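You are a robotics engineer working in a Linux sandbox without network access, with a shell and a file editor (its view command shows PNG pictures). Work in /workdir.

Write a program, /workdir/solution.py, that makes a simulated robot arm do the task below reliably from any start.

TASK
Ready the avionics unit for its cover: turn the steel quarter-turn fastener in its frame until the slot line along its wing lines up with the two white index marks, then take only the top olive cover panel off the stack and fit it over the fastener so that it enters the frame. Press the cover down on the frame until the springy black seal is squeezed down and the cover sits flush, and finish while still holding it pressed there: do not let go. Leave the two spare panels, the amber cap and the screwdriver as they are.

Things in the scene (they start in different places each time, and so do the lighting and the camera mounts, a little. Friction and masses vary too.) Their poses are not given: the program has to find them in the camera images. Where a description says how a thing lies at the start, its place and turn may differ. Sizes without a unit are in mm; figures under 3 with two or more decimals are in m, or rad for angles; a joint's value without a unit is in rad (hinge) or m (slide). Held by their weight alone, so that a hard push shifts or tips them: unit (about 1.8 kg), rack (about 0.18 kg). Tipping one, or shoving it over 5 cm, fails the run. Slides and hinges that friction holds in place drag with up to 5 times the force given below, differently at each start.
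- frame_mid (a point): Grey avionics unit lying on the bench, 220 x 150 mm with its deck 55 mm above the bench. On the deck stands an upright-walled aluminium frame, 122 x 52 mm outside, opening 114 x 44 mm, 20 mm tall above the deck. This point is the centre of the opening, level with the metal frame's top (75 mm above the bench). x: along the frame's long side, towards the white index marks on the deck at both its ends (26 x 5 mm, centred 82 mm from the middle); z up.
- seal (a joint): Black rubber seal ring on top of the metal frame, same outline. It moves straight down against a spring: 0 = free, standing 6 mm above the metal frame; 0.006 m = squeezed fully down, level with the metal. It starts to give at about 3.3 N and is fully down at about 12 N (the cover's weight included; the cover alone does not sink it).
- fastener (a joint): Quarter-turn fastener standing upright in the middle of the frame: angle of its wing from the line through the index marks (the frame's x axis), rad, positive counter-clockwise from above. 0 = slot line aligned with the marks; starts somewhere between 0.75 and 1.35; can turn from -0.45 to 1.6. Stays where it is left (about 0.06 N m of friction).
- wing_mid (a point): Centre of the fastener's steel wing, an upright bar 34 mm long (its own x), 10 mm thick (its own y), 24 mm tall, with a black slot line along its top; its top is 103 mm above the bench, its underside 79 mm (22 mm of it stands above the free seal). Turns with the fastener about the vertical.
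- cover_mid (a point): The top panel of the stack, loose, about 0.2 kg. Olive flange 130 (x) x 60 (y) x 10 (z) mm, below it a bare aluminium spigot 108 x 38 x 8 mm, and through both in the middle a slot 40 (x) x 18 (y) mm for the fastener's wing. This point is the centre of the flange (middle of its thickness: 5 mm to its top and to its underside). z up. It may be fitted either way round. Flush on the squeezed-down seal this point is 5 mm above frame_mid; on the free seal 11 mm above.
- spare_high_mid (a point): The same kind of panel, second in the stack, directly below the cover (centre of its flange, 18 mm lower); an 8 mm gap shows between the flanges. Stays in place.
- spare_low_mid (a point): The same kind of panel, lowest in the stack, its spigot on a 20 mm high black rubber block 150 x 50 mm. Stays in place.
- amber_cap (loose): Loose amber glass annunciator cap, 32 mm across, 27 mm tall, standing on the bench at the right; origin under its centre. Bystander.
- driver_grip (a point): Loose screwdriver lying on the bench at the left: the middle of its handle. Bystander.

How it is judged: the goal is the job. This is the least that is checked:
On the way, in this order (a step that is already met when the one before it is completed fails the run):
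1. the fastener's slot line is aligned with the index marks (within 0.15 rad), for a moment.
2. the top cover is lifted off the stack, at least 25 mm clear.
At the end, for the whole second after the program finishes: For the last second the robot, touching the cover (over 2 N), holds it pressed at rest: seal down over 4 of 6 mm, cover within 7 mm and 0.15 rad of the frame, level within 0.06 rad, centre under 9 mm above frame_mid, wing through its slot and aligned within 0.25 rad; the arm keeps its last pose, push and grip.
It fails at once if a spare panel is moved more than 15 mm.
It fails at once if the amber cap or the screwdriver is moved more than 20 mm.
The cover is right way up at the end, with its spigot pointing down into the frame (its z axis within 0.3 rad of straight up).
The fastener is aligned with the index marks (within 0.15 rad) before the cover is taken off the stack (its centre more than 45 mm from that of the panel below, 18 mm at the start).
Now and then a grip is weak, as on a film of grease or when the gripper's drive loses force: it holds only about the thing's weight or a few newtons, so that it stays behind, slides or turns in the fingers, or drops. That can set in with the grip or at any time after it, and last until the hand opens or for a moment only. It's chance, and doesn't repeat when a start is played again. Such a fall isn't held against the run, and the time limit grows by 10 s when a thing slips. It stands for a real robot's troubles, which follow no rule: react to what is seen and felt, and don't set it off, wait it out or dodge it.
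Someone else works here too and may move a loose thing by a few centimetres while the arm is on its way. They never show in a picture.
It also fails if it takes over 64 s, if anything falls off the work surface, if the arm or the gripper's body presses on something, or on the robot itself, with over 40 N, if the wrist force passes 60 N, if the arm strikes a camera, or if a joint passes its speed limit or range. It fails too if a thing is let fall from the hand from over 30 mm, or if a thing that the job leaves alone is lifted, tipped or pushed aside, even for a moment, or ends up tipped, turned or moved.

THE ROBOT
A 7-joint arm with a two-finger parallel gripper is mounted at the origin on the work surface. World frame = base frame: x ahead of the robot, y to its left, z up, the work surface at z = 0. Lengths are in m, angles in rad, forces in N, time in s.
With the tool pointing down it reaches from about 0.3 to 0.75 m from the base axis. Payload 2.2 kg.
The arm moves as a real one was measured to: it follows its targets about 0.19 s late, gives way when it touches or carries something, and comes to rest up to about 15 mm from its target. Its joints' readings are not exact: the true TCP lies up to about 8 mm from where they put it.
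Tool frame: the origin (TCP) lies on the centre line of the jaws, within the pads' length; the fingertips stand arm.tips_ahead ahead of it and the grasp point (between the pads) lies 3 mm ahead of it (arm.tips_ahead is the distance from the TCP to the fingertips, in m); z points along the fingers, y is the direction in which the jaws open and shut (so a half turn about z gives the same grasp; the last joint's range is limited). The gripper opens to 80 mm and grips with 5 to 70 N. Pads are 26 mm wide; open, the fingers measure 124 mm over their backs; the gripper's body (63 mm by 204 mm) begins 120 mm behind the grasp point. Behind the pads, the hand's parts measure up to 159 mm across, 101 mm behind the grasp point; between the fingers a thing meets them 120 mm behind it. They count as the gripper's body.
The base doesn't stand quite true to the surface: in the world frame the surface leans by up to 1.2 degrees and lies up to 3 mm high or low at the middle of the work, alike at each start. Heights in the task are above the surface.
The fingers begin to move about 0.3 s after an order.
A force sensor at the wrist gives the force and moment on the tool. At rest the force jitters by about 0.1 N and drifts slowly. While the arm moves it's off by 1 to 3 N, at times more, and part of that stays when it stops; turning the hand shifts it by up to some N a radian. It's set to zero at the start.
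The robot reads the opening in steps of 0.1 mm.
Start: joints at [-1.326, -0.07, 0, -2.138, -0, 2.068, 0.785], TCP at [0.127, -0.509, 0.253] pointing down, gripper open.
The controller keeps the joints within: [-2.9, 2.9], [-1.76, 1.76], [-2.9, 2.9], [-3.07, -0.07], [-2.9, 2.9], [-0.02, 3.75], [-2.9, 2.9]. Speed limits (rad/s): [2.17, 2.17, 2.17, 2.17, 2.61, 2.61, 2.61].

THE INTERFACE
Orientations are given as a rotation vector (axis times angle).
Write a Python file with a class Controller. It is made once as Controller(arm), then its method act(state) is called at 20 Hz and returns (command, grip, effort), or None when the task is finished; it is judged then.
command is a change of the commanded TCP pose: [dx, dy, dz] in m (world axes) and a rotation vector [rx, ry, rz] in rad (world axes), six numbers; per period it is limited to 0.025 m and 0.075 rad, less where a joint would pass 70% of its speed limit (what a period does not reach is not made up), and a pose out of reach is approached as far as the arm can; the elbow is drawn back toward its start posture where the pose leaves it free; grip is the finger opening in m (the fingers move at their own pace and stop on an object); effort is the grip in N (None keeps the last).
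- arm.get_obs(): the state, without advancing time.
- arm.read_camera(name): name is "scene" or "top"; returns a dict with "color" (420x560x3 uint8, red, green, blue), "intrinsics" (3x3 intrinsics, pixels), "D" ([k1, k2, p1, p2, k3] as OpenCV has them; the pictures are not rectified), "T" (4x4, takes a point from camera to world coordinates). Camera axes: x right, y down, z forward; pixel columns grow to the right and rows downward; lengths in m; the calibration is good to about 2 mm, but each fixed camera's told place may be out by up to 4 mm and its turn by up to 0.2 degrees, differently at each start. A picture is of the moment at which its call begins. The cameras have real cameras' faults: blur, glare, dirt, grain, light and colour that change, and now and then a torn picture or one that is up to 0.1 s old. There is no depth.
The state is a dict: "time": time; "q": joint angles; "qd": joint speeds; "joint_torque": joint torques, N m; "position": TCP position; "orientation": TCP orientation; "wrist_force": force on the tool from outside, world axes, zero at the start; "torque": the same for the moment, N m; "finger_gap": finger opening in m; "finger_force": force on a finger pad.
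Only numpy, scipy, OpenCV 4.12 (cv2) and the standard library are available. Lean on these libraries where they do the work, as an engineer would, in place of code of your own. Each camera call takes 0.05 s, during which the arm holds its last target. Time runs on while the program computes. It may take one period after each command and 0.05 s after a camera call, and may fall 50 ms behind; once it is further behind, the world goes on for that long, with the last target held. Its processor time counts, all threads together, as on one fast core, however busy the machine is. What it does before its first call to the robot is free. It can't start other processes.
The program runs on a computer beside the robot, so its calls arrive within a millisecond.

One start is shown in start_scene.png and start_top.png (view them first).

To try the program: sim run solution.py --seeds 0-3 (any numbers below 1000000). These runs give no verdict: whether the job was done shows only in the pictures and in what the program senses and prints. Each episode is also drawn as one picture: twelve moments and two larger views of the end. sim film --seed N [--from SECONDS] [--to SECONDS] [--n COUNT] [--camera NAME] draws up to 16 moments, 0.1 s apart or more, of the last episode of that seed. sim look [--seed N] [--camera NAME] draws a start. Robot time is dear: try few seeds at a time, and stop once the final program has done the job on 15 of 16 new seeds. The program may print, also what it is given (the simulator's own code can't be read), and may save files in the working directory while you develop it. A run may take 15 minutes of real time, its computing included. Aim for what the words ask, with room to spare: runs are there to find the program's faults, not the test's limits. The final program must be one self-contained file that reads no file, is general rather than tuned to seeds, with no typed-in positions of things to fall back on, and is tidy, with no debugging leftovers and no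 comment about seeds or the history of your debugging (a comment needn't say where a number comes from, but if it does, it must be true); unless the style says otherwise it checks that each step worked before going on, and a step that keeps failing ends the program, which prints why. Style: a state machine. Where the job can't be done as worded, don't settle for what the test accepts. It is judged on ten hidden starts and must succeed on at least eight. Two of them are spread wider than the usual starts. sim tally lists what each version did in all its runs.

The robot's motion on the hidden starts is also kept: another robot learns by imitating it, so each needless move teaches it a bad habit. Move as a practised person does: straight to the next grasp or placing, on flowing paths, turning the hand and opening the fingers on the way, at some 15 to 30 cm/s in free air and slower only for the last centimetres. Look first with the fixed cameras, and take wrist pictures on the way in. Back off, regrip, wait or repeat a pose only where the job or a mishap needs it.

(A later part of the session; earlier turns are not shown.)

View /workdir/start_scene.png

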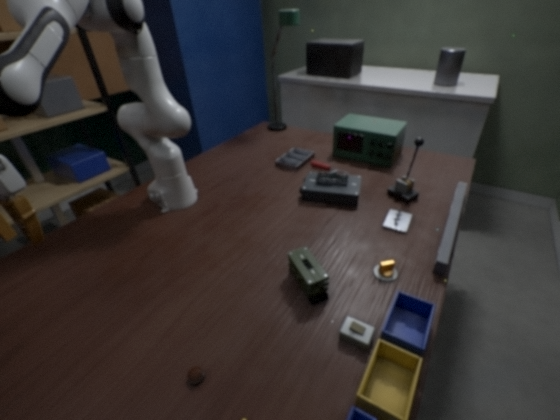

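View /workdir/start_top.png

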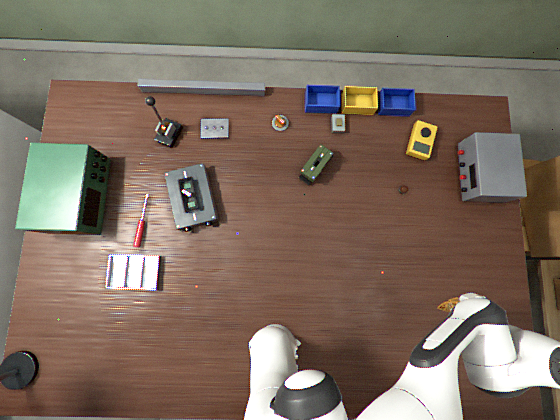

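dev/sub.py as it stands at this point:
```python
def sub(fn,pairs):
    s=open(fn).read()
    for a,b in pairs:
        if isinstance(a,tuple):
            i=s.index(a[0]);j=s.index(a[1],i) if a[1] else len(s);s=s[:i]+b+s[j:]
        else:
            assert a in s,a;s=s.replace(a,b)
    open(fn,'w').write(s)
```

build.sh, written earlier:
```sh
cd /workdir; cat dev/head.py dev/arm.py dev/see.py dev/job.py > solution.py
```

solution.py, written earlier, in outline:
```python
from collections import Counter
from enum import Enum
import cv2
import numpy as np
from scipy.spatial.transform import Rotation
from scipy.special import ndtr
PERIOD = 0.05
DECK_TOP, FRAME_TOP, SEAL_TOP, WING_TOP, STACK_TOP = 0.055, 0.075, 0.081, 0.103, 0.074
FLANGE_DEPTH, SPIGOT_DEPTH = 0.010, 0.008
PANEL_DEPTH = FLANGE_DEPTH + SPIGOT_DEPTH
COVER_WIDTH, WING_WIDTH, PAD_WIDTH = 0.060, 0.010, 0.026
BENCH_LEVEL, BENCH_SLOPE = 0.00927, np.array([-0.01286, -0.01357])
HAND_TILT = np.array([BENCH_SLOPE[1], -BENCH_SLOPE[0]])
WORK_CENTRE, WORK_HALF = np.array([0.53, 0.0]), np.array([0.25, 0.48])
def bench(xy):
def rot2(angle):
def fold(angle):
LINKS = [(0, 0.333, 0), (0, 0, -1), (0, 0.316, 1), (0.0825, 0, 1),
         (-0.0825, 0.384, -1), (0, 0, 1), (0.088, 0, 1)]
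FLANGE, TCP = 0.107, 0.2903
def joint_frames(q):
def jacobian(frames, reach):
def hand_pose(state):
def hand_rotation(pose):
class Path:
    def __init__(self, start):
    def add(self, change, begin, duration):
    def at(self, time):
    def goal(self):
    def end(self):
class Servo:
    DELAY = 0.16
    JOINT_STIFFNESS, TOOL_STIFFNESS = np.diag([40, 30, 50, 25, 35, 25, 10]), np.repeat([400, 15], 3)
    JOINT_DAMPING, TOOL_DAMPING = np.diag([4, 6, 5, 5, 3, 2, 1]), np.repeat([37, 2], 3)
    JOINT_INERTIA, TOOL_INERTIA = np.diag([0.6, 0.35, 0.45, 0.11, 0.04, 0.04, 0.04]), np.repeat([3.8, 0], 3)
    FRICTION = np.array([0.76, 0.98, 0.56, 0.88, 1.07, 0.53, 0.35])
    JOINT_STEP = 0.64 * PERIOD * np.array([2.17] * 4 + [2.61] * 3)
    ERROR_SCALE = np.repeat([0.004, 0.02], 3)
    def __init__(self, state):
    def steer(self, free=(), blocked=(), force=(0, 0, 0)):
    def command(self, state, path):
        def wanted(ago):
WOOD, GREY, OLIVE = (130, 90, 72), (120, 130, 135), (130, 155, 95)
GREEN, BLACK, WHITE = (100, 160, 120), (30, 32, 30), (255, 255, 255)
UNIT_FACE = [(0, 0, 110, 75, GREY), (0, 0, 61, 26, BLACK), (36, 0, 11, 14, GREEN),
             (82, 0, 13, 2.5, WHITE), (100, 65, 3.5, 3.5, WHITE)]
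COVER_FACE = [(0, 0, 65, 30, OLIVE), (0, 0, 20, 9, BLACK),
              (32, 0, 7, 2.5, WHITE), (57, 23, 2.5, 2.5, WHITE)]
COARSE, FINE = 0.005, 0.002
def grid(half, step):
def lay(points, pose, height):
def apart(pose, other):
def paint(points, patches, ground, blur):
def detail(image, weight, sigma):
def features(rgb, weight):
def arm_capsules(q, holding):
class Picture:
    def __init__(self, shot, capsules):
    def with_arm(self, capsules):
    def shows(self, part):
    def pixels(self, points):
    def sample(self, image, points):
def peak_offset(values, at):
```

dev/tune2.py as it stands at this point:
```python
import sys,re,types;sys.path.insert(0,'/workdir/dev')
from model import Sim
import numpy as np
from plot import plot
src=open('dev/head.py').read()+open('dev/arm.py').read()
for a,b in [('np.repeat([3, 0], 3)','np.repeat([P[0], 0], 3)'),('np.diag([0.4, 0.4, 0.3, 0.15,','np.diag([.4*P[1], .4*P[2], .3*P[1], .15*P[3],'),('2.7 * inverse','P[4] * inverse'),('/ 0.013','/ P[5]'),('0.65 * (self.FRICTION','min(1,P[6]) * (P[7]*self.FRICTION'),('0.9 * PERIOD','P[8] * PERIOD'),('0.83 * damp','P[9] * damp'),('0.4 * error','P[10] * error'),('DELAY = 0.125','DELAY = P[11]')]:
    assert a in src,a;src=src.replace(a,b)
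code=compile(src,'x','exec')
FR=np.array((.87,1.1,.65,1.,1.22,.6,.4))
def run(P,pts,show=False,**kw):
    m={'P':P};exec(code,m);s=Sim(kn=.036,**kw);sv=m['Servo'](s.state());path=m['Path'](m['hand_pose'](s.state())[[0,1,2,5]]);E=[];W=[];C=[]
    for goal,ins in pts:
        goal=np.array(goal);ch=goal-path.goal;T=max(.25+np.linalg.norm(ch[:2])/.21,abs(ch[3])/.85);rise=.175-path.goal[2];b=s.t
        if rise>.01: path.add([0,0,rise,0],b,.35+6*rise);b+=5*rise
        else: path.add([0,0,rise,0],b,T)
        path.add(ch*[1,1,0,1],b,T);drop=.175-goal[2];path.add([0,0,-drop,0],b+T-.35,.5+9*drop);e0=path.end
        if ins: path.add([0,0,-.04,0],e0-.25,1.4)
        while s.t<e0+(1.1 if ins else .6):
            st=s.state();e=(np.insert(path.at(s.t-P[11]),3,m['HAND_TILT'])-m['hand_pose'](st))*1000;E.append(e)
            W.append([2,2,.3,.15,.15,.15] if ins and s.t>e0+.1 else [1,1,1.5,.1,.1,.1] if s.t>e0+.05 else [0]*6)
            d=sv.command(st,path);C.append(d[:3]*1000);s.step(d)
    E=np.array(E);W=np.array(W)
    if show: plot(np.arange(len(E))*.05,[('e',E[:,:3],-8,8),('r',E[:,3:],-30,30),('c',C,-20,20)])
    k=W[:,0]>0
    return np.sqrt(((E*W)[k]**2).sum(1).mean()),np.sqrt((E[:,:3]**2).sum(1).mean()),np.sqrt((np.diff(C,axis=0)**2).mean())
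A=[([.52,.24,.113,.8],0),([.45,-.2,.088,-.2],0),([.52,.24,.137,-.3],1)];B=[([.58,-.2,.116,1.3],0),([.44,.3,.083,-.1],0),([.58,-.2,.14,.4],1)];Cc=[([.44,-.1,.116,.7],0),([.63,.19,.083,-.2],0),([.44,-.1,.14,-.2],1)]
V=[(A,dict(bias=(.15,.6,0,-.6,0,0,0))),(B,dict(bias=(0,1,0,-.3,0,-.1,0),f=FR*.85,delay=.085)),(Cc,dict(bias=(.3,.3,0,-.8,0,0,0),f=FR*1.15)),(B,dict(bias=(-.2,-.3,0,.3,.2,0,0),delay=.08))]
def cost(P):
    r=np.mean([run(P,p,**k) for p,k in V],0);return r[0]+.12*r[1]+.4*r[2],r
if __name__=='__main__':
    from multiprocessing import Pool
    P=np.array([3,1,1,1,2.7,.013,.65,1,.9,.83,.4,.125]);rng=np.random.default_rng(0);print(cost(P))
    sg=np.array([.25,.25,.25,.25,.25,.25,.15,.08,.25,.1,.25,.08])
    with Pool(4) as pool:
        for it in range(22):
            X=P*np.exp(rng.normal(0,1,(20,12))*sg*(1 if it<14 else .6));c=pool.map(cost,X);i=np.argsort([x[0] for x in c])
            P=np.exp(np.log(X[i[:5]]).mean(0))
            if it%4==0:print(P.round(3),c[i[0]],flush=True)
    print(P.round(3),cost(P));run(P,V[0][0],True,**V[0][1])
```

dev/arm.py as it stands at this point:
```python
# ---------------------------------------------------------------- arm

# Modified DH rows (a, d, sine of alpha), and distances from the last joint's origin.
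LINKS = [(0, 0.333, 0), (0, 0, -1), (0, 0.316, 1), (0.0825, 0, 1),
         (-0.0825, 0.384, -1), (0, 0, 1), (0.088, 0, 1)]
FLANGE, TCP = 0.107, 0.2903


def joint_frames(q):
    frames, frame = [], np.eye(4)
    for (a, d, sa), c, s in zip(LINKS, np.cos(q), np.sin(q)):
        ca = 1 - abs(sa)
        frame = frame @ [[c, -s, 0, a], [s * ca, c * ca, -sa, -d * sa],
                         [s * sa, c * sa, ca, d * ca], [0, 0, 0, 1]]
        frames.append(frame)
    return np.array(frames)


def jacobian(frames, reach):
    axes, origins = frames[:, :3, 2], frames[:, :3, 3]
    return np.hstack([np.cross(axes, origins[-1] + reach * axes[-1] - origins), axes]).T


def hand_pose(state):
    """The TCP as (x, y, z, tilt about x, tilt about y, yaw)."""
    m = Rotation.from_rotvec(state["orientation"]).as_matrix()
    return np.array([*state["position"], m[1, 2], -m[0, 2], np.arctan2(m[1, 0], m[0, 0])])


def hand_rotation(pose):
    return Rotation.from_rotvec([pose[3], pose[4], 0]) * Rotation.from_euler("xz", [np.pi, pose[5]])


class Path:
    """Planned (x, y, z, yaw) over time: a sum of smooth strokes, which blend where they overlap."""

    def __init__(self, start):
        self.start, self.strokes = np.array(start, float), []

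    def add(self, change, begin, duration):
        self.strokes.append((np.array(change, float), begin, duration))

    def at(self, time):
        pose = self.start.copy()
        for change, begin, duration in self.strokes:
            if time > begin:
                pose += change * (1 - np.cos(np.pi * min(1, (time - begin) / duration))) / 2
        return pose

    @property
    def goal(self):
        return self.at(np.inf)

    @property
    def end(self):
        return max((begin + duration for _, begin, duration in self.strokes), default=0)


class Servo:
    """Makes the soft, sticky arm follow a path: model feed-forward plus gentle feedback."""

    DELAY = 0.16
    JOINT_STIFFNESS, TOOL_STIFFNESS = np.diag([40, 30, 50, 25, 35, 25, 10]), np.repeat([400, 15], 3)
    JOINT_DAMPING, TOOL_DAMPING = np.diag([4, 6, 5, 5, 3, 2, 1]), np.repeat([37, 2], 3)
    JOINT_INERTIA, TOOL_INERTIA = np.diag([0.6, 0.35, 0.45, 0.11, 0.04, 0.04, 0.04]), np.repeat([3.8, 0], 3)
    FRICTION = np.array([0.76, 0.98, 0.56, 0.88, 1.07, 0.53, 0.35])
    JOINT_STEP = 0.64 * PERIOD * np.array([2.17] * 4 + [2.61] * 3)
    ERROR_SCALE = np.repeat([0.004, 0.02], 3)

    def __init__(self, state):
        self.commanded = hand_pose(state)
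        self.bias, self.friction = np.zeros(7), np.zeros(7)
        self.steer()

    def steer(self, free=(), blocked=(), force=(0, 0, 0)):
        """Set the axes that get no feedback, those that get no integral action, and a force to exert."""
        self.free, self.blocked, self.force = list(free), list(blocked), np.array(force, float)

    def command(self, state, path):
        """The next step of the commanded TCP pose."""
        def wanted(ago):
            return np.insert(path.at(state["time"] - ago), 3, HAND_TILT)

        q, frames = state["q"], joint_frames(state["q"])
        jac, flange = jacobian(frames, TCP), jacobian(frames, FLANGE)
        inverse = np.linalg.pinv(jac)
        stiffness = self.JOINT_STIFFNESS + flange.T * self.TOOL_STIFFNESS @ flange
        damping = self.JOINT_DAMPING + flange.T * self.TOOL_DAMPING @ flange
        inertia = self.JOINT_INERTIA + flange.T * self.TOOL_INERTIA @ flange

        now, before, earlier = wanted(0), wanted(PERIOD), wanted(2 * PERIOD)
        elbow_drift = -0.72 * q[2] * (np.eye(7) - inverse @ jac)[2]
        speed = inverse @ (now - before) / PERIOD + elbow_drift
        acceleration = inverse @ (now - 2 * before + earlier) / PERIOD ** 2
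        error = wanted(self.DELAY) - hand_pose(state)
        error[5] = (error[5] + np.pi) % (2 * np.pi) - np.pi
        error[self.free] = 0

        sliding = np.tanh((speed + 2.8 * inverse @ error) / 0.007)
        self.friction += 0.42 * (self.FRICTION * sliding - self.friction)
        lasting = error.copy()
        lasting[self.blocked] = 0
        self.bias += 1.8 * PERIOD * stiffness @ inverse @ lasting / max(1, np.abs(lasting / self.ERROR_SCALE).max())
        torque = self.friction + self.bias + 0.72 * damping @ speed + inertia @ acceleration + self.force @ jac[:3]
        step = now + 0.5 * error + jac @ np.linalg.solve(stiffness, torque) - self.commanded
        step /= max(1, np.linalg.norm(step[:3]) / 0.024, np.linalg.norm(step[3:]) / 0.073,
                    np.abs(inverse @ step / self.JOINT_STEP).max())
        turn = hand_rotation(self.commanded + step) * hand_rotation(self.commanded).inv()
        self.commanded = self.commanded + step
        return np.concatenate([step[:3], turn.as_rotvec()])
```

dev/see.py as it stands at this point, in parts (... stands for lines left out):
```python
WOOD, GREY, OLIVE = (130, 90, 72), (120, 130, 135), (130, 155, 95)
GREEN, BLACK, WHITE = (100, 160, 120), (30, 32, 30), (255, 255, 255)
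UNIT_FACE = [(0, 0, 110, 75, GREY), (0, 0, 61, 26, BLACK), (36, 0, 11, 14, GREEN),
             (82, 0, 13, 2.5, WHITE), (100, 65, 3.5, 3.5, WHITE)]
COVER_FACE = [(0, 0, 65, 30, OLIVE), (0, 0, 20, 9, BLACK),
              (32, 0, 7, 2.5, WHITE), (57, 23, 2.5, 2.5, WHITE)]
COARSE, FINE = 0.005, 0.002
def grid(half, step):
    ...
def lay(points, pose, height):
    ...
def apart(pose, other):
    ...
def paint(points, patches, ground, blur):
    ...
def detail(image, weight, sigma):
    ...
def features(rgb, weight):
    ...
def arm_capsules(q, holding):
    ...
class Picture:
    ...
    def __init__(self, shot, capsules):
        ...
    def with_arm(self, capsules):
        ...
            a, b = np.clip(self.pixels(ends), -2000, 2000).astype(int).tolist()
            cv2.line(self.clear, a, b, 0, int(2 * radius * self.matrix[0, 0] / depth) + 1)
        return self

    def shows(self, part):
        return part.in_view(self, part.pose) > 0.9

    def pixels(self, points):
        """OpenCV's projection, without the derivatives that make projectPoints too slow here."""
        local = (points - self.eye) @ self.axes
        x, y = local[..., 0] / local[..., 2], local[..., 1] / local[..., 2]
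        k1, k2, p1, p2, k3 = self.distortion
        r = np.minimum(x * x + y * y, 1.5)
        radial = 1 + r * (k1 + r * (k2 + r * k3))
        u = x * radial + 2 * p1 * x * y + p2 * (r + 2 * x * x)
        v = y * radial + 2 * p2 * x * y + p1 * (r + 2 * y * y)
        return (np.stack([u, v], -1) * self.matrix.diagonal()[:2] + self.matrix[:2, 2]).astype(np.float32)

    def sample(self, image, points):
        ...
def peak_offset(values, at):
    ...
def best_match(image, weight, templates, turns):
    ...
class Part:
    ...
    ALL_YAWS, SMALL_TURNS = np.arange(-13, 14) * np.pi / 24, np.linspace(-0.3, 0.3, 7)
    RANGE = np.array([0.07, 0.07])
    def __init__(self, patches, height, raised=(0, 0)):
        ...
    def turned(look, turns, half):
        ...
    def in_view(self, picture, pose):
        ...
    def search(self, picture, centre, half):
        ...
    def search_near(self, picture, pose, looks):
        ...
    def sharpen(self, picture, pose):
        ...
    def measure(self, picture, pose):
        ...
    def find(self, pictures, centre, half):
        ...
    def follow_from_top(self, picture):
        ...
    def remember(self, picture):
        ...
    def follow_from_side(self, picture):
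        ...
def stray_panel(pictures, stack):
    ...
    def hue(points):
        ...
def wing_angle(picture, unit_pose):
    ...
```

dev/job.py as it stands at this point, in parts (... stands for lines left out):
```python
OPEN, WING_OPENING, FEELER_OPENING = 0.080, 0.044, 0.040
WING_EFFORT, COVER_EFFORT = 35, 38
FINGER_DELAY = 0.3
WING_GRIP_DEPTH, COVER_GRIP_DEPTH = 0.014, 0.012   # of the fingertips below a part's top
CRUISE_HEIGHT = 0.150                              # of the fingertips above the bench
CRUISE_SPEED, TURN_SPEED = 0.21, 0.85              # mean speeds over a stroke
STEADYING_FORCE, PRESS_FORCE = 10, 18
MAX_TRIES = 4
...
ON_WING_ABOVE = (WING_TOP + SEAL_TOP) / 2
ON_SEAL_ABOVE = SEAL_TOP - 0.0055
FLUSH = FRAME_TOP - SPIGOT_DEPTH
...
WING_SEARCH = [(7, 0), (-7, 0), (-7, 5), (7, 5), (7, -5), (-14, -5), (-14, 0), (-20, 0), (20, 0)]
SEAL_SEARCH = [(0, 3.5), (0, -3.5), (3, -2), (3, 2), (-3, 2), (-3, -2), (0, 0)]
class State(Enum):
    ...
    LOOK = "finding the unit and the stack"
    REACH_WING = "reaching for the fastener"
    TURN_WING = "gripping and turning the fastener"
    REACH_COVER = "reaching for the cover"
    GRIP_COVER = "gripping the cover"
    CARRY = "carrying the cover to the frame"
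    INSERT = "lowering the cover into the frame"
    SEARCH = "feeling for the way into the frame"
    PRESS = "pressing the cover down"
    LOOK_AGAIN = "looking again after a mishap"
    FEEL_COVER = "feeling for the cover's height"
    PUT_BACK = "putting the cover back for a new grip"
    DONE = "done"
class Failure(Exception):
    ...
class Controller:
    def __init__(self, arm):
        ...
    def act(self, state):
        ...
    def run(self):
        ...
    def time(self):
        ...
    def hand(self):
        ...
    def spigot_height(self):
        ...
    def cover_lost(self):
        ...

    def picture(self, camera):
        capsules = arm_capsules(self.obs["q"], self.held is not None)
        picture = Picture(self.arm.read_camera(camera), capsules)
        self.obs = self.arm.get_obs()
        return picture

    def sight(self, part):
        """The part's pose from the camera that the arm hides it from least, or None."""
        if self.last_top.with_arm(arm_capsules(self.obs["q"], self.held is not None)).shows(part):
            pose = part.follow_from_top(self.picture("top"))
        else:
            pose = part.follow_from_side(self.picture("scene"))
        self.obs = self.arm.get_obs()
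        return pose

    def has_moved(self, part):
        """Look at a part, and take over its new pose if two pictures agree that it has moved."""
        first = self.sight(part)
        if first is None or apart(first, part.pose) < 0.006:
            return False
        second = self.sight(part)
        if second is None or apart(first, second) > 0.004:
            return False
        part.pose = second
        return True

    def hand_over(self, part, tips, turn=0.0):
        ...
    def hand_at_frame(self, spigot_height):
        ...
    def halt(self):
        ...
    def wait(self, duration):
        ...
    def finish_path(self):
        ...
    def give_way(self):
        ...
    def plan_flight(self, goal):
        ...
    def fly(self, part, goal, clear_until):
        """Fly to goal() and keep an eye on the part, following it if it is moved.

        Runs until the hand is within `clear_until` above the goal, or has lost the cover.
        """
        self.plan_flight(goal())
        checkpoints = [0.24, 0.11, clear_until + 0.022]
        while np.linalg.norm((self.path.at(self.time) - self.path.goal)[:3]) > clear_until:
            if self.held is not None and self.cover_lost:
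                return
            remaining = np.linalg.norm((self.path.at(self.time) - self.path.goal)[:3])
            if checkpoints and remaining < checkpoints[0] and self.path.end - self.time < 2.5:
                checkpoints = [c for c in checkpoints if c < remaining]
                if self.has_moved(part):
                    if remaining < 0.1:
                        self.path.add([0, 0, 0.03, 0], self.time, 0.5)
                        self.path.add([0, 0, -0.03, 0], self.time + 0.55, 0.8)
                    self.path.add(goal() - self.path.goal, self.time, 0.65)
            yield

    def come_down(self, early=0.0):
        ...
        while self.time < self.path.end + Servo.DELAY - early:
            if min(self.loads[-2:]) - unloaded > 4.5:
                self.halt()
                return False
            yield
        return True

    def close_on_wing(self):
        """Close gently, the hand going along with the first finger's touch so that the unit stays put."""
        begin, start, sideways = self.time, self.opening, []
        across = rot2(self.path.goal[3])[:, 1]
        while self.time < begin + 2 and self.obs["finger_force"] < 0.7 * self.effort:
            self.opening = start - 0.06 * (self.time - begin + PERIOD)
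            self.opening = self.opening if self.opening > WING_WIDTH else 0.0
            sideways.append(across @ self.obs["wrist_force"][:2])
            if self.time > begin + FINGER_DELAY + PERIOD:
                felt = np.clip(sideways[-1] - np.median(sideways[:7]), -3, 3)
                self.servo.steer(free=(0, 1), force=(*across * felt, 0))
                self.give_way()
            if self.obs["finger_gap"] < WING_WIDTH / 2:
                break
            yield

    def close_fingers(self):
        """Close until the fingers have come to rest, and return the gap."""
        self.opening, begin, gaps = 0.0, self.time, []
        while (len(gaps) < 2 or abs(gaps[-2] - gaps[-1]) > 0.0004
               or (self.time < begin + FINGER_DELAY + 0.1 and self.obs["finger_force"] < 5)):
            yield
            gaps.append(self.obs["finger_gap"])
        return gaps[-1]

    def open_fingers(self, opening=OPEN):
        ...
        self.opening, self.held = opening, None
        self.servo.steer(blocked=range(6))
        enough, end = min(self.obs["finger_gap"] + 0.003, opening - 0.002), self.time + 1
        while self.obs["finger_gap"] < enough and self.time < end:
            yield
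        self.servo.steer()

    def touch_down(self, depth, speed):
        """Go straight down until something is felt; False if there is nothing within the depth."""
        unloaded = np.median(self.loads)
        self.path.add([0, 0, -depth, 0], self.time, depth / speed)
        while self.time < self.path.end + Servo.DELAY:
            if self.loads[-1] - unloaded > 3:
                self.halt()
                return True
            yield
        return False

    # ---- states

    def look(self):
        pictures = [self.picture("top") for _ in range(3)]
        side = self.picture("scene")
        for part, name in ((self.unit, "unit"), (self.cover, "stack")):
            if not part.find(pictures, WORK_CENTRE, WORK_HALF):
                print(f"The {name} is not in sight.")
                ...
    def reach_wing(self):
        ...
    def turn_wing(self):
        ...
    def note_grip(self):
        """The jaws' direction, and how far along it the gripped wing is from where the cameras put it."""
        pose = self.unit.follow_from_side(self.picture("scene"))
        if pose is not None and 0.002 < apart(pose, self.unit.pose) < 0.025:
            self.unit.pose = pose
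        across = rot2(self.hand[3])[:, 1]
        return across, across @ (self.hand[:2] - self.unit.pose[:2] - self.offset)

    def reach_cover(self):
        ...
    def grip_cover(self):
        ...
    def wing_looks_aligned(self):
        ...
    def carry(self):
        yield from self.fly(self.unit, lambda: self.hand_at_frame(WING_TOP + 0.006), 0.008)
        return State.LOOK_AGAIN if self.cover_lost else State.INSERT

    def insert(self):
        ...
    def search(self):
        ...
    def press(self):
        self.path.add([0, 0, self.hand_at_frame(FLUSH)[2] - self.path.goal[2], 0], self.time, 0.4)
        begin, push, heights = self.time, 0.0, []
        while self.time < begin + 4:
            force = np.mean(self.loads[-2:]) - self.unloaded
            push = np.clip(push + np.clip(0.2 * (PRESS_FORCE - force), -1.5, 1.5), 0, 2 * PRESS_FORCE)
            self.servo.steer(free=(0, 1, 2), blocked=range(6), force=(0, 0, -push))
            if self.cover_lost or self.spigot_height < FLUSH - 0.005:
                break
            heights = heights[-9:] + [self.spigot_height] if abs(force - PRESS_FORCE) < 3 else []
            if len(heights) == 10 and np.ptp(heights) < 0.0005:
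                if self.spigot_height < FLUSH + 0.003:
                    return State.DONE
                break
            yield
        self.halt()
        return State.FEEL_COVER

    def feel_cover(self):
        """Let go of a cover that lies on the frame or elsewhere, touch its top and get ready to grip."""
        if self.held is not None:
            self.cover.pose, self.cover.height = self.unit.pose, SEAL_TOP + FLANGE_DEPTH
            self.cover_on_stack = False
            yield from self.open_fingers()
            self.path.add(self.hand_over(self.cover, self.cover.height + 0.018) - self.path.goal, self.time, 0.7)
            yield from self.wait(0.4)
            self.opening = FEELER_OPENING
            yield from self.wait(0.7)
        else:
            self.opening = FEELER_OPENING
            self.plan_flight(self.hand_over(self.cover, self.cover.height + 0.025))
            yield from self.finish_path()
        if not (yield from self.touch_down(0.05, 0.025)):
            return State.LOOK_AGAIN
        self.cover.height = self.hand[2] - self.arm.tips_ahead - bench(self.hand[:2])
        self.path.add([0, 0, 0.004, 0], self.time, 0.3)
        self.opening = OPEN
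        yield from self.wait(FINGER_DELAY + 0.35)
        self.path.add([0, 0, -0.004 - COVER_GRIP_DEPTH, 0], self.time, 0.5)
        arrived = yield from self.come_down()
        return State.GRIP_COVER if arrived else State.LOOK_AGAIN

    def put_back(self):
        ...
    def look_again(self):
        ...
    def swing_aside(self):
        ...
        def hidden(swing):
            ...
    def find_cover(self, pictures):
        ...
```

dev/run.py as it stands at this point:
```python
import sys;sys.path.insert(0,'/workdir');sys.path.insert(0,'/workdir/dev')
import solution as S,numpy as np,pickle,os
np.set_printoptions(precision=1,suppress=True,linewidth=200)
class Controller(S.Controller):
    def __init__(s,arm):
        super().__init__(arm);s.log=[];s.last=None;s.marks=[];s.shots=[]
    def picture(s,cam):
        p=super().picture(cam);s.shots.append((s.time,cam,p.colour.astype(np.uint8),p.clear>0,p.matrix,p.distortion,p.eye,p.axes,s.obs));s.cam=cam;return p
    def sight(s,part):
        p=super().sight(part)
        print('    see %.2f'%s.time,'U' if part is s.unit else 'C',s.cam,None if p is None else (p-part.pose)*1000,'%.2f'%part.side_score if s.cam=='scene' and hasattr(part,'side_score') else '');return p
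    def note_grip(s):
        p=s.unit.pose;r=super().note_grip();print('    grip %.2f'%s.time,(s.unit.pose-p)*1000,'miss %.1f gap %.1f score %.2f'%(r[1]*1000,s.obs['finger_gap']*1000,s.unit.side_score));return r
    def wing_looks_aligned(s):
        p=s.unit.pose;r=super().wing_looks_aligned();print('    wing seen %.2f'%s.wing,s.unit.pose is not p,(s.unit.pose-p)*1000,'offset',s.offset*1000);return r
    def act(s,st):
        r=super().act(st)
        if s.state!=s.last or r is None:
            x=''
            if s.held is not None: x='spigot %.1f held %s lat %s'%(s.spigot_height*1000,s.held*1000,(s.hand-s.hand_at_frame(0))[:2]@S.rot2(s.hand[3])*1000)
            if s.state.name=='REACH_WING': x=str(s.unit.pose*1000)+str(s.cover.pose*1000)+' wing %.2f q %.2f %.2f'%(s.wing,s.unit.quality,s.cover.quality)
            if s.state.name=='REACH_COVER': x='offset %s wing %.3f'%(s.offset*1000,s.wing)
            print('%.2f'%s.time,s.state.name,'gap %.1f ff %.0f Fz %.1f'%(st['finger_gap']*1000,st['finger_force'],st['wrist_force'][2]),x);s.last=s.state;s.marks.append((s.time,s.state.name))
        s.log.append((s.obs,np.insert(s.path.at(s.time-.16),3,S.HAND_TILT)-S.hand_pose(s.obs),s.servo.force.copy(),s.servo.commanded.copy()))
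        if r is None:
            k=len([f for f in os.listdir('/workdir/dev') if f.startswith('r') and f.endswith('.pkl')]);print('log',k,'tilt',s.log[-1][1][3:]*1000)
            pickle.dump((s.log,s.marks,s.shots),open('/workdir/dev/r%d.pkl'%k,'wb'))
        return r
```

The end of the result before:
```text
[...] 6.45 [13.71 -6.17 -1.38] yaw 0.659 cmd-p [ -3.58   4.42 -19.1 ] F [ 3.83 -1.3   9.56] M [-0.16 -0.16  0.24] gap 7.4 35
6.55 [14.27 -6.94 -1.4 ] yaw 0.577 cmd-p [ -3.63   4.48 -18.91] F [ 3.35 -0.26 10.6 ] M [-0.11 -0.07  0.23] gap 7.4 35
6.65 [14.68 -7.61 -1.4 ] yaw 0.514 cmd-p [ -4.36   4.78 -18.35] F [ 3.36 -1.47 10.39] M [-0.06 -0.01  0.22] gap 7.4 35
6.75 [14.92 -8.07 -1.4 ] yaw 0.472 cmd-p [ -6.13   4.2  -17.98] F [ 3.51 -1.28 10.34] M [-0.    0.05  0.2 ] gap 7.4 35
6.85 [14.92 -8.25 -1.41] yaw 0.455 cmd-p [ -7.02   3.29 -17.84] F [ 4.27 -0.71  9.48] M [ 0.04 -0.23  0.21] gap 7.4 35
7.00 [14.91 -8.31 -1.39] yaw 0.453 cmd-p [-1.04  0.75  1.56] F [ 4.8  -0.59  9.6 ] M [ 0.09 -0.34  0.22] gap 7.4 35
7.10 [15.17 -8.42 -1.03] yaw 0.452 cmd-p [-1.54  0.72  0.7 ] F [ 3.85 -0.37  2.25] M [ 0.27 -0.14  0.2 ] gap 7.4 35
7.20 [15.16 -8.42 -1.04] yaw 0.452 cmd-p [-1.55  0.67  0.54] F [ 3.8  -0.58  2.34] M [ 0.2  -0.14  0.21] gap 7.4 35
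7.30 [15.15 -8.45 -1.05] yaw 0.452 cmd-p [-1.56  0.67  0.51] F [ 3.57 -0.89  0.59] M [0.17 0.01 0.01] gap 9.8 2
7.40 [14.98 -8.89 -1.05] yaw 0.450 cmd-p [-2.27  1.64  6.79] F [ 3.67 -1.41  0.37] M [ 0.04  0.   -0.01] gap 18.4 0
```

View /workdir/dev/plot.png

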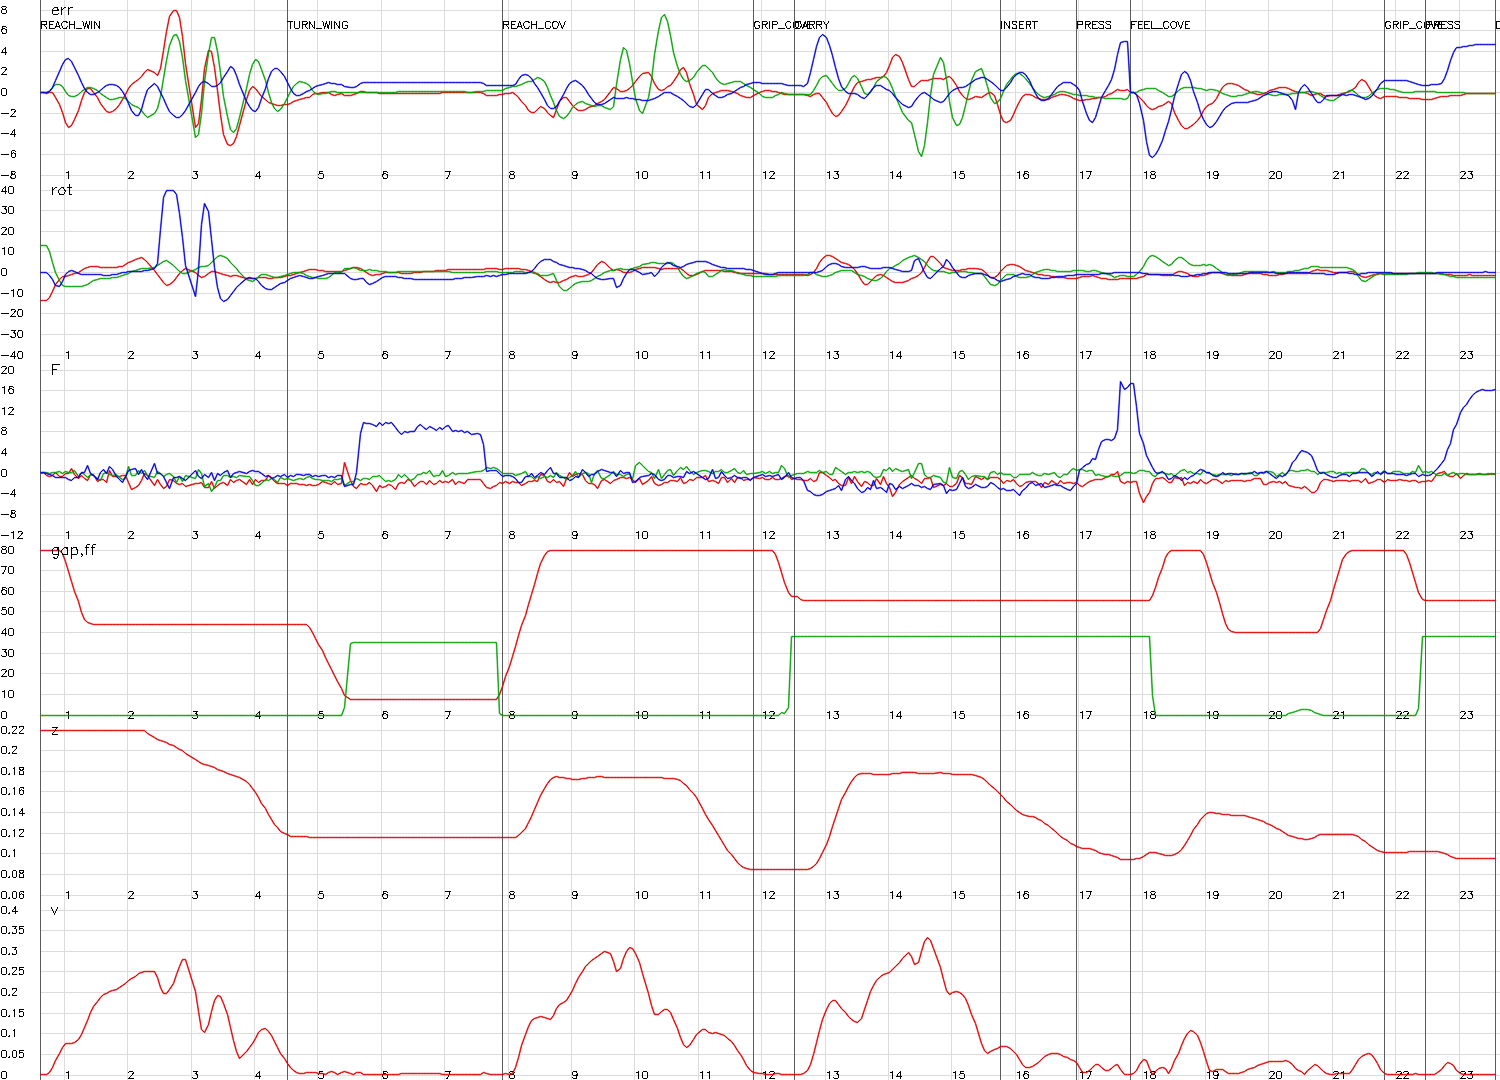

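```bash
cd /workdir; sim tally | tail -4; cat > dev/exp5.py <<'E'
import sys;sys.path.insert(0,'/workdir');sys.path.insert(0,'/workdir/dev')
import solution as S,numpy as np,cv2
np.set_printoptions(precision=2,suppress=True,linewidth=200)
class Controller(S.Controller):
    def run(s):
        yield from s.look();s.offset=np.array([.002,-.003]);T=[]
        s.plan_flight(s.hand_over(s.cover,.066));yield from s.finish_path()
        for d in (.008,.0105,.013,.0155):
          for ef in (20,40,65):
            s.effort=ef
            s.path.add(s.hand_over(s.cover,.074-d)-s.path.goal,s.time,.4);yield from s.wait(.7)
            g=yield from s.close_fingers();G=[g]
            dd=.074-(s.hand[2]-.022-S.bench(s.hand[:2]))
            s.path.add([0,0,.04,0],s.time,.5);s.path.add([0,0,-.039,0],s.time+.8,.7)
            for i in range(7):
                yield from s.wait(.24);G.append(s.obs['finger_gap'])
                if i==2:
                    p=s.picture('scene');u,v=p.pixels(s.obs['position']-[0,0,.02]).astype(int);T.append(cv2.resize(p.colour[v-25:v+30,u-35:u+35,::-1],None,fx=5,fy=5,interpolation=cv2.INTER_CUBIC))
            print('%.1f'%(dd*1000),ef,np.array(G)*1000)
            yield from s.open_fingers(.066)
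        cv2.imwrite('/workdir/dev/z.png',np.vstack([np.hstack(T[i:i+3]) for i in range(0,12,3)]).clip(0,255).astype(np.uint8))
E
sim run dev/exp5.py --seeds 4
```

View /workdir/dev/z.png

```text
version 5, dev/exp3.py: 8 runs, on seeds 0-7; peak wrist force 7 N, highest fall 0 mm, largest shift of a thing to be left alone 0 mm
version 6, dev/run.py: 2 runs, on seeds 0-1; peak wrist force 19 N, highest fall 10 mm, largest shift of a thing to be left alone 0 mm
version 7, dev/run.py: 3 runs, on seeds 1-3; peak wrist force 18 N, highest fall 0 mm, largest shift of a thing to be left alone 0 mm
The program as it stands hasn't run.
seed 4: ran (46.96 s, 0.26 s of it while the program computed)
  peaks (forces smoothed over 0.04 s; joint_speed as a share of its limit): {'wrist_N': 7.67, 'joint_speed': 0.23}
  printed:
    8.4 20 [57.72 57.72 57.72 57.72 57.72 57.72 57.72 57.72]
    6.8 40 [57.12 57.12 57.12 57.12 57.12 57.12 57.12 57.12]
    6.9 65 [56.4 56.4 56.4 56.4 56.4 56.4 56.4 56.4]
    9.8 20 [57.84 57.84 57.84 57.84 57.84 57.84 57.84 57.84]
    9.8 40 [57.36 57.36 57.36 57.36 57.36 57.36 57.36 57.36]
    9.3 65 [56.88 56.88 56.88 56.88 56.88 56.88 56.88 56.88]
    12.3 20 [57.84 57.84 57.84 57.84 57.84 57.84 57.84 57.84]
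    12.3 40 [57.48 57.48 57.48 57.48 57.48 57.48 57.48 57.48]
    11.8 65 [57. 57. 57. 57. 57. 57. 57. 57.]
    14.9 20 [57.84 57.84 57.84 57.84 57.84 57.84 57.84 57.84]
    14.8 40 [57.48 57.48 57.48 57.48 57.48 57.48 57.48 57.48]
    14.3 65 [57. 57. 57. 57. 57. 57. 57. 57.]
seed 4 drawn, picture: /workdir/pics/film_27_4.png
1 run
```

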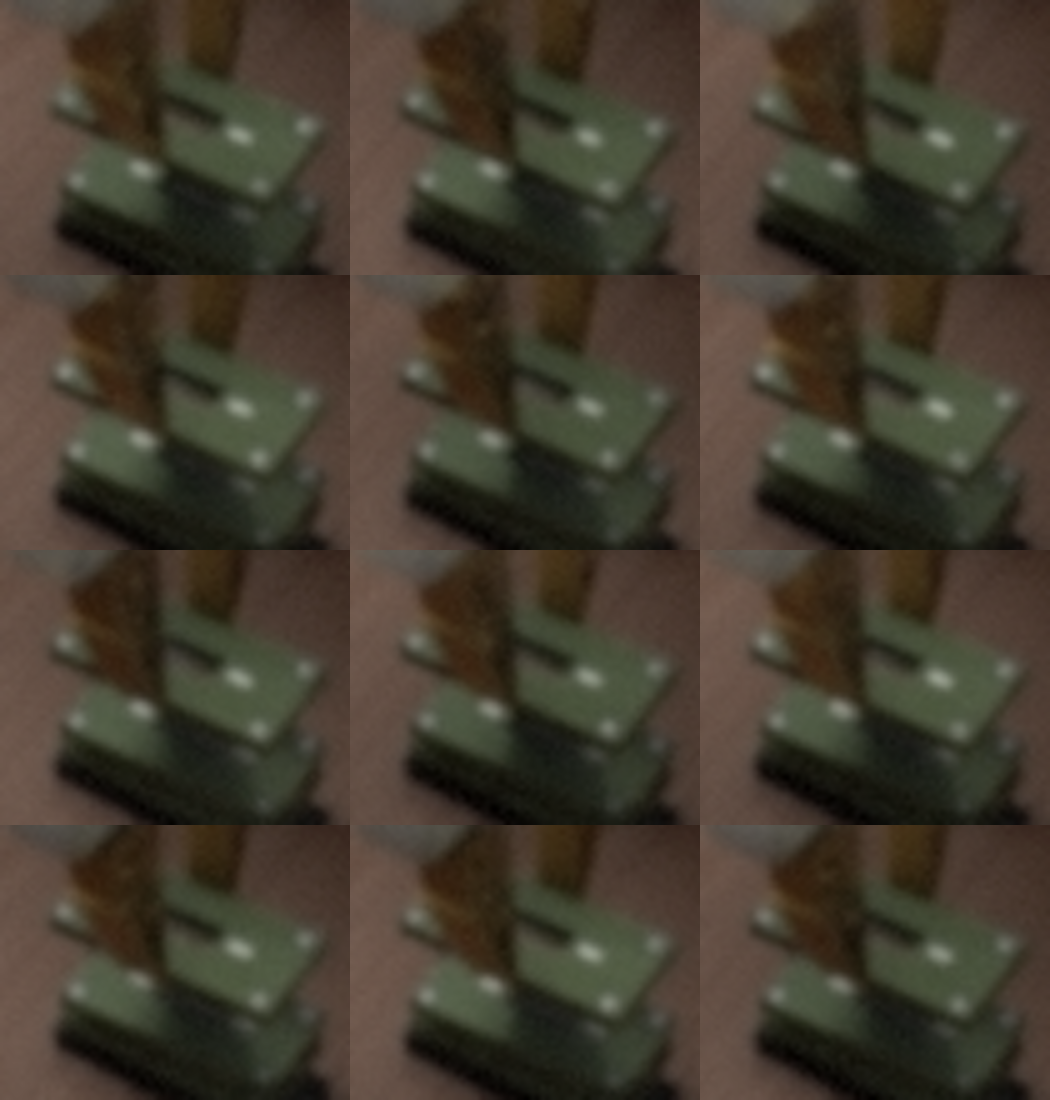

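```bash
cd /workdir; python3 - <<'E'
import sys;sys.path.insert(0,'dev')
from sub import sub
sub('dev/arm.py',[(('        step /= max','        turn = hand_rot'),'''        step[:3] /= max(1, np.linalg.norm(step[:3]) / 0.024)
        step[3:] /= max(1, np.linalg.norm(step[3:]) / 0.073)
        step /= max(1, np.abs(inverse @ step / self.JOINT_STEP).max())
''')])
sub('dev/see.py',[(('    def shows','    def pixels'),'')])
sub('dev/job.py',[('35, 38','35, 50'),
(('    def sight','    def has_moved'),'''    def sight(self, part):
        """The part's pose as the scene camera shows it now, or None."""
        pose = part.follow_from_side(self.picture("scene"))
        self.obs = self.arm.get_obs()
        return pose

'''),
('[0.24, 0.11, clear_until + 0.022]','[0.12, clear_until + 0.022]'),
('pose = self.unit.follow_from_side(self.picture("scene"))','pose = self.sight(self.unit)'),
(('    def close_on_wing','    def close_fingers'),'''    def close_on_wing(self):
        """Close gently, the hand going along with the first finger's touch so that the unit stays put."""
        begin, start, sideways = self.time, self.opening, []
        across = rot2(self.path.goal[3])[:, 1]
        while self.obs["finger_gap"] > WING_WIDTH and self.time < begin + 1.3:
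            self.opening = max(0.0, start - 0.06 * (self.time - begin + PERIOD))
            sideways.append(across @ self.obs["wrist_force"][:2])
            if self.time > begin + FINGER_DELAY + PERIOD:
                felt = np.clip(sideways[-1] - np.median(sideways[:7]), -3, 3)
                self.servo.steer(free=(0, 1), force=(*across * felt, 0))
                self.give_way()
            yield
        self.opening = 0.0
        self.servo.steer(free=(0, 1))
        yield

'''),
(('    def touch_down','    # ---- states'),'''    def touch_down(self, depth, speed):
        """Go straight down until something is felt: the fingertips' height at first touch, or None."""
        unloaded, height = np.median(self.loads), self.hand[2]
        self.path.add([0, 0, -depth, 0], self.time, depth / speed)
        while self.time < self.path.end + Servo.DELAY:
            if self.loads[-1] - unloaded < 1.2:
                height = self.hand[2]
            elif self.loads[-1] - unloaded > 3:
                self.halt()
                return height - self.arm.tips_ahead - bench(self.hand[:2])
            yield
        return None

'''),
(('        if not (yield from self.touch_down(0.05','        arrived ='),'''        top = yield from self.touch_down(0.05, 0.025)
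        if top is None:
            return State.LOOK_AGAIN
        self.cover.height, self.opening = top, OPEN
        self.path.add(self.hand_over(self.cover, top + 0.003) - self.path.goal, self.time, 0.3)
        yield from self.wait(FINGER_DELAY + 0.35)
        self.path.add([0, 0, -0.003 - COVER_GRIP_DEPTH, 0], self.time, 0.5)
'''),
('FLUSH - 0.005','FLUSH - 0.010'),
('''        return State.LOOK_AGAIN if self.cover_lost else State.INSERT
''','''        if not self.cover_lost:
            return State.INSERT
        self.path, self.opening, self.held = Path(self.path.at(self.time)), OPEN, None
        yield from self.wait(FINGER_DELAY)
        pose = self.sight(self.cover) if self.cover_on_stack else None
        stayed_behind = pose is not None and apart(pose, self.cover.pose) < 0.006
        return State.REACH_COVER if stayed_behind else State.LOOK_AGAIN
'''),
])
sub('dev/run.py',[("s.cam,None","None"),("print('    see","if p is None or S.apart(p,part.pose)>.002 or part.side_score<.85: print('    see"),("""        s.log.append((s.obs""","""        if s.held is not None and s.log and abs(s.log[-1][0]['finger_gap']-st['finger_gap'])>.0005: print('    gap %.2f %.1f ff %.0f'%(s.time,st['finger_gap']*1000,st['finger_force']))
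        s.log.append((s.obs""")])
E
sh dev/build.sh; sim run dev/run.py --seeds 4-9 | grep -v drawn
```

```text
seed 4: ran (19.17 s, 0.32 s of it while the program computed)
  peaks (forces smoothed over 0.04 s; joint_speed as a share of its limit): {'wrist_N': 19.11, 'joint_speed': 0.44}
  printed:
    0.52 REACH_WING gap 80.5 ff 0 Fz 0.0 [ 507.6  165.4 -423.8][ 624.8 -198.6    8.8] wing 1.27 q 0.84 0.85
    5.17 TURN_WING gap 44.0 ff 0 Fz -0.8 
        see 6.22 U [-2.2 -0.7  5.5] 0.89
        grip 6.22 [-2.2 -0.7  5.5] miss -8.2 gap 7.7 score 0.89
        grip 8.17 [0. 0. 0.] miss 4.9 gap 7.7 score 0.91
    8.57 REACH_COVER gap 13.9 ff 0 Fz -0.4 offset [11.2  0.4] wing 0.001
        see 11.32 C [-1.  -1.9 45.1] 0.95
    12.12 GRIP_COVER gap 80.0 ff 0 Fz 0.1 
        wing seen 0.01 True [ 1.9  0.7 -6.5] offset [ 9.3 -0.3]
    12.77 CARRY gap 57.2 ff 50 Fz 0.8 spigot 56.0 held [ -2.7   0.  -27.5] lat [ 114.8 -362.7]
        see 14.57 U [ -0.6 -28.5 189.7] 0.73
        see 14.62 U [ -1.3 -15.   94.7] 0.79
    15.47 INSERT gap 57.2 ff 50 Fz -1.0 spigot 129.2 held [ -2.7   0.  -27.5] lat [ 1.9 -6.4]
    16.72 PRESS gap 57.2 ff 50 Fz 1.0 spigot 73.5 held [ -2.7   0.  -27.5] lat [ 0.3 -0.4]
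    The cover is fitted and held pressed.
    17.87 DONE gap 57.2 ff 50 Fz 18.6 spigot 67.2 held [ -2.7   0.  -27.5] lat [-0.2 -0.8]
    log 7 tilt [ 1.5 -1.2  0.5]
seed 5: ran (17.21 s, 0.31 s of it while the program computed)
  peaks (forces smoothed over 0.04 s; joint_speed as a share of its limit): {'wrist_N': 17.25, 'joint_speed': 0.42}
  printed:
    0.51 REACH_WING gap 80.5 ff 0 Fz 0.0 [ 441.1  -98.7 -219.3][ 630.9  192.5 -179.7] wing 0.97 q 0.77 0.90
    3.96 TURN_WING gap 44.0 ff 0 Fz 0.0 
        see 5.01 U [-2.6  2.   7.2] 0.92
        grip 5.01 [-2.6  2.   7.2] miss -7.9 gap 7.7 score 0.92
        grip 6.61 [0. 0. 0.] miss -3.9 gap 7.7 score 0.93
    7.01 REACH_COVER gap 13.9 ff 0 Fz -0.1 offset [ 6.  -5.3] wing 0.002
    10.31 GRIP_COVER gap 80.0 ff 0 Fz 0.3 
        wing seen 0.01 True [ 0.2 -0.6 -0.4] offset [ 5.8 -4.7]
    10.96 CARRY gap 57.2 ff 50 Fz 0.6 spigot 56.0 held [ -0.9   0.  -27.2] lat [136.9 319.3]
    13.56 INSERT gap 57.2 ff 50 Fz -0.5 spigot 129.0 held [ -0.9   0.  -27.2] lat [-2.9  5.1]
    14.81 PRESS gap 57.2 ff 50 Fz -1.9 spigot 73.3 held [ -0.9   0.  -27.2] lat [-0.   0.1]
    The cover is fitted and held pressed.
    15.91 DONE gap 57.2 ff 50 Fz 17.1 spigot 66.0 held [ -0.9   0.  -27.2] lat [-0.5  0.1]
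    log 5 tilt [ 1.6 -2.8 -0.8]
seed 6: ran (18.92 s, 0.32 s of it while the program computed)
  peaks (forces smoothed over 0.04 s; joint_speed as a share of its limit): {'wrist_N': 19.7, 'joint_speed': 0.39}
  printed:
    0.52 REACH_WING gap 80.5 ff 0 Fz 0.0 [ 457.9  261.9 -123.6][ 637.6  -66.7 -230.8] wing 0.79 q 0.76 0.81
    5.52 TURN_WING gap 44.0 ff 0 Fz 0.5 
        see 6.57 U [-2.5  0.7 12.9] 0.90
        grip 6.57 [-2.5  0.7 12.9] miss -6.5 gap 7.7 score 0.90
        grip 7.97 [0. 0. 0.] miss 1.5 gap 7.7 score 0.91
    8.37 REACH_COVER gap 13.9 ff 0 Fz 0.1 offset [10.9  0.4] wing 0.002
    11.87 GRIP_COVER gap 80.0 ff 0 Fz 0.3 
        wing seen 0.01 True [  2.1  -0.5 -14.3] offset [8.8 0.8]
    12.52 CARRY gap 57.2 ff 50 Fz 0.9 spigot 56.0 held [ -2.7   0.  -27.5] lat [ 250.8 -278.4]
        see 14.32 U [  4.8  -3.8 -11.6] 0.82
        see 14.37 U [ 2.4 -0.7  2. ] 0.89
        see 14.92 U [-3.6  1.  -0.3] 0.86
    15.22 INSERT gap 57.2 ff 50 Fz -1.3 spigot 127.4 held [ -2.7   0.  -27.5] lat [ 1.5 -6. ]
    16.47 PRESS gap 57.2 ff 50 Fz 1.7 spigot 73.3 held [ -2.7   0.  -27.5] lat [ 0.4 -0.4]
    The cover is fitted and held pressed.
    17.62 DONE gap 57.2 ff 50 Fz 18.3 spigot 67.1 held [ -2.7   0.  -27.5] lat [-0.2 -0.7]
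    log 6 tilt [ 1.2 -1.6  0.4]
seed 7: ran (18.92 s, 0.17 s of it while the program computed)
  peaks (forces smoothed over 0.04 s; joint_speed as a share of its limit): {'wrist_N': 18.28, 'joint_speed': 0.4}
  printed:
    0.38 REACH_WING gap 80.5 ff 0 Fz 0.0 [ 450.8 -245.3 -272.4][554.2 125.   20. ] wing 0.85 q 0.82 0.86
    3.33 TURN_WING gap 44.0 ff 0 Fz -0.2 
        grip 4.38 [0. 0. 0.] miss -3.0 gap 7.7 score 0.94
        grip 5.88 [0. 0. 0.] miss -1.9 gap 7.7 score 0.95
    6.28 REACH_COVER gap 13.9 ff 0 Fz 0.6 offset [ 1.7 -2.4] wing 0.002
    9.78 GRIP_COVER gap 80.0 ff 0 Fz 0.0 
        wing seen 0.04 True [-1.7  1.5 -0.7] offset [ 3.4 -3.9]
    10.43 CARRY gap 57.2 ff 50 Fz -0.5 spigot 56.0 held [  1.2   0.  -27.2] lat [111.9 368. ]
    13.22 INSERT gap 57.2 ff 50 Fz -1.9 spigot 125.6 held [  1.2   0.  -27.2] lat [2.1 2.1]
    13.82 SEARCH gap 57.2 ff 50 Fz 5.6 spigot 102.0 held [  1.2   0.  -27.2] lat [0.7 0.7]
    15.47 INSERT gap 57.2 ff 50 Fz -1.4 spigot 98.3 held [  1.2   0.  -27.2] lat [-6.3  1.1]
    16.48 PRESS gap 57.2 ff 50 Fz -1.0 spigot 73.1 held [  1.2   0.  -27.2] lat [-6.4  1.3]
    The cover is fitted and held pressed.
    17.62 DONE gap 57.2 ff 50 Fz 18.2 spigot 66.1 held [  1.2   0.  -27.2] lat [-6.9  1.5]
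    log 8 tilt [-1.7 -2.4  0.1]
seed 8: ran (18.83 s, 0.43 s of it while the program computed)
  peaks (forces smoothed over 0.04 s; joint_speed as a share of its limit): {'wrist_N': 18.58, 'joint_speed': 0.39}; upsets: ['unit was moved 16 mm at 3.8 s']
  printed:
    0.63 REACH_WING gap 80.5 ff 0 Fz 0.0 [528.7 139.1 286.5][ 572.8 -155.8 -217.9] wing 0.82 q 0.85 0.90
        see 4.58 U [ 8.5 12.6 -2.8] 0.93
        see 4.63 U [ 8.5 12.5 -2.7] 0.93
    6.03 TURN_WING gap 44.0 ff 0 Fz -0.4 
        grip 7.08 [0. 0. 0.] miss -4.7 gap 7.7 score 0.93
        grip 8.53 [0. 0. 0.] miss -1.0 gap 7.7 score 0.92
    8.93 REACH_COVER gap 13.9 ff 0 Fz -0.2 offset [5.5 0.6] wing 0.001
        see 11.33 C [-2.  -1.5 41.9] 0.93
    12.08 GRIP_COVER gap 80.0 ff 0 Fz -0.2 
        wing seen 0.01 True [-0.1  0.5  2.7] offset [5.6 0.1]
    12.73 CARRY gap 57.2 ff 50 Fz 0.2 spigot 56.0 held [ -0.2   0.  -27.2] lat [ 101.4 -292.5]
        see 14.83 U [-0.1 -1.6 -8.8] 0.80
    15.13 INSERT gap 57.2 ff 50 Fz -2.2 spigot 124.8 held [ -0.2   0.  -27.2] lat [ 1.1 -3. ]
    16.38 PRESS gap 57.2 ff 50 Fz 0.7 spigot 73.1 held [ -0.2   0.  -27.2] lat [ 0.3 -0.2]
    The cover is fitted and held pressed.
    17.53 DONE gap 57.2 ff 50 Fz 16.2 spigot 66.9 held [ -0.2   0.  -27.2] lat [-0.2 -0.1]
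    log 9 tilt [ 1.5 -1.9  0.4]
seed 9: ran (22.22 s, 0.17 s of it while the program computed)
  peaks (forces smoothed over 0.04 s; joint_speed as a share of its limit): {'wrist_N': 18.63, 'joint_speed': 0.42}; upsets: ['unit was moved 22 mm at 2.9 s']
  printed:
    0.38 REACH_WING gap 80.5 ff 0 Fz 0.0 [ 616.  -222.4  275.6][484.8 242.6 695.9] wing 1.24 q 0.54 0.80
        see 3.77 U [-18.7 -11.1   8.4] 0.97
        see 3.83 U [-18.7 -11.1   8.9] 0.97
    5.22 TURN_WING gap 44.0 ff 0 Fz -0.6 
        grip 6.28 [0. 0. 0.] miss 0.5 gap 7.7 score 0.96
        grip 8.22 [0. 0. 0.] miss -6.2 gap 7.7 score 0.96
    8.62 REACH_COVER gap 13.9 ff 0 Fz -0.4 offset [-0.9 -6.7] wing 0.002
    12.62 GRIP_COVER gap 80.0 ff 0 Fz -0.4 
        wing seen 0.01 True [-0.4  0.4 -4.5] offset [-0.4 -7.1]
    13.28 CARRY gap 57.2 ff 50 Fz -0.9 spigot 56.0 held [ -0.2   0.  -27.2] lat [218.6 437.5]
    16.57 INSERT gap 57.2 ff 50 Fz -2.3 spigot 124.8 held [ -0.2   0.  -27.2] lat [1.7 0. ]
    17.12 SEARCH gap 57.2 ff 50 Fz 3.0 spigot 102.5 held [ -0.2   0.  -27.2] lat [0.9 0.3]
    18.77 INSERT gap 57.2 ff 50 Fz -1.9 spigot 98.8 held [ -0.2   0.  -27.2] lat [-5.9  0.2]
    19.77 PRESS gap 57.2 ff 50 Fz 1.3 spigot 72.7 held [ -0.2   0.  -27.2] lat [-6.6  0.8]
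    The cover is fitted and held pressed.
    20.93 DONE gap 57.2 ff 50 Fz 18.6 spigot 65.9 held [ -0.2   0.  -27.2] lat [-7.1  1.2]
    log 10 tilt [ 0.1 -2.1 -0.7]
6 run
```

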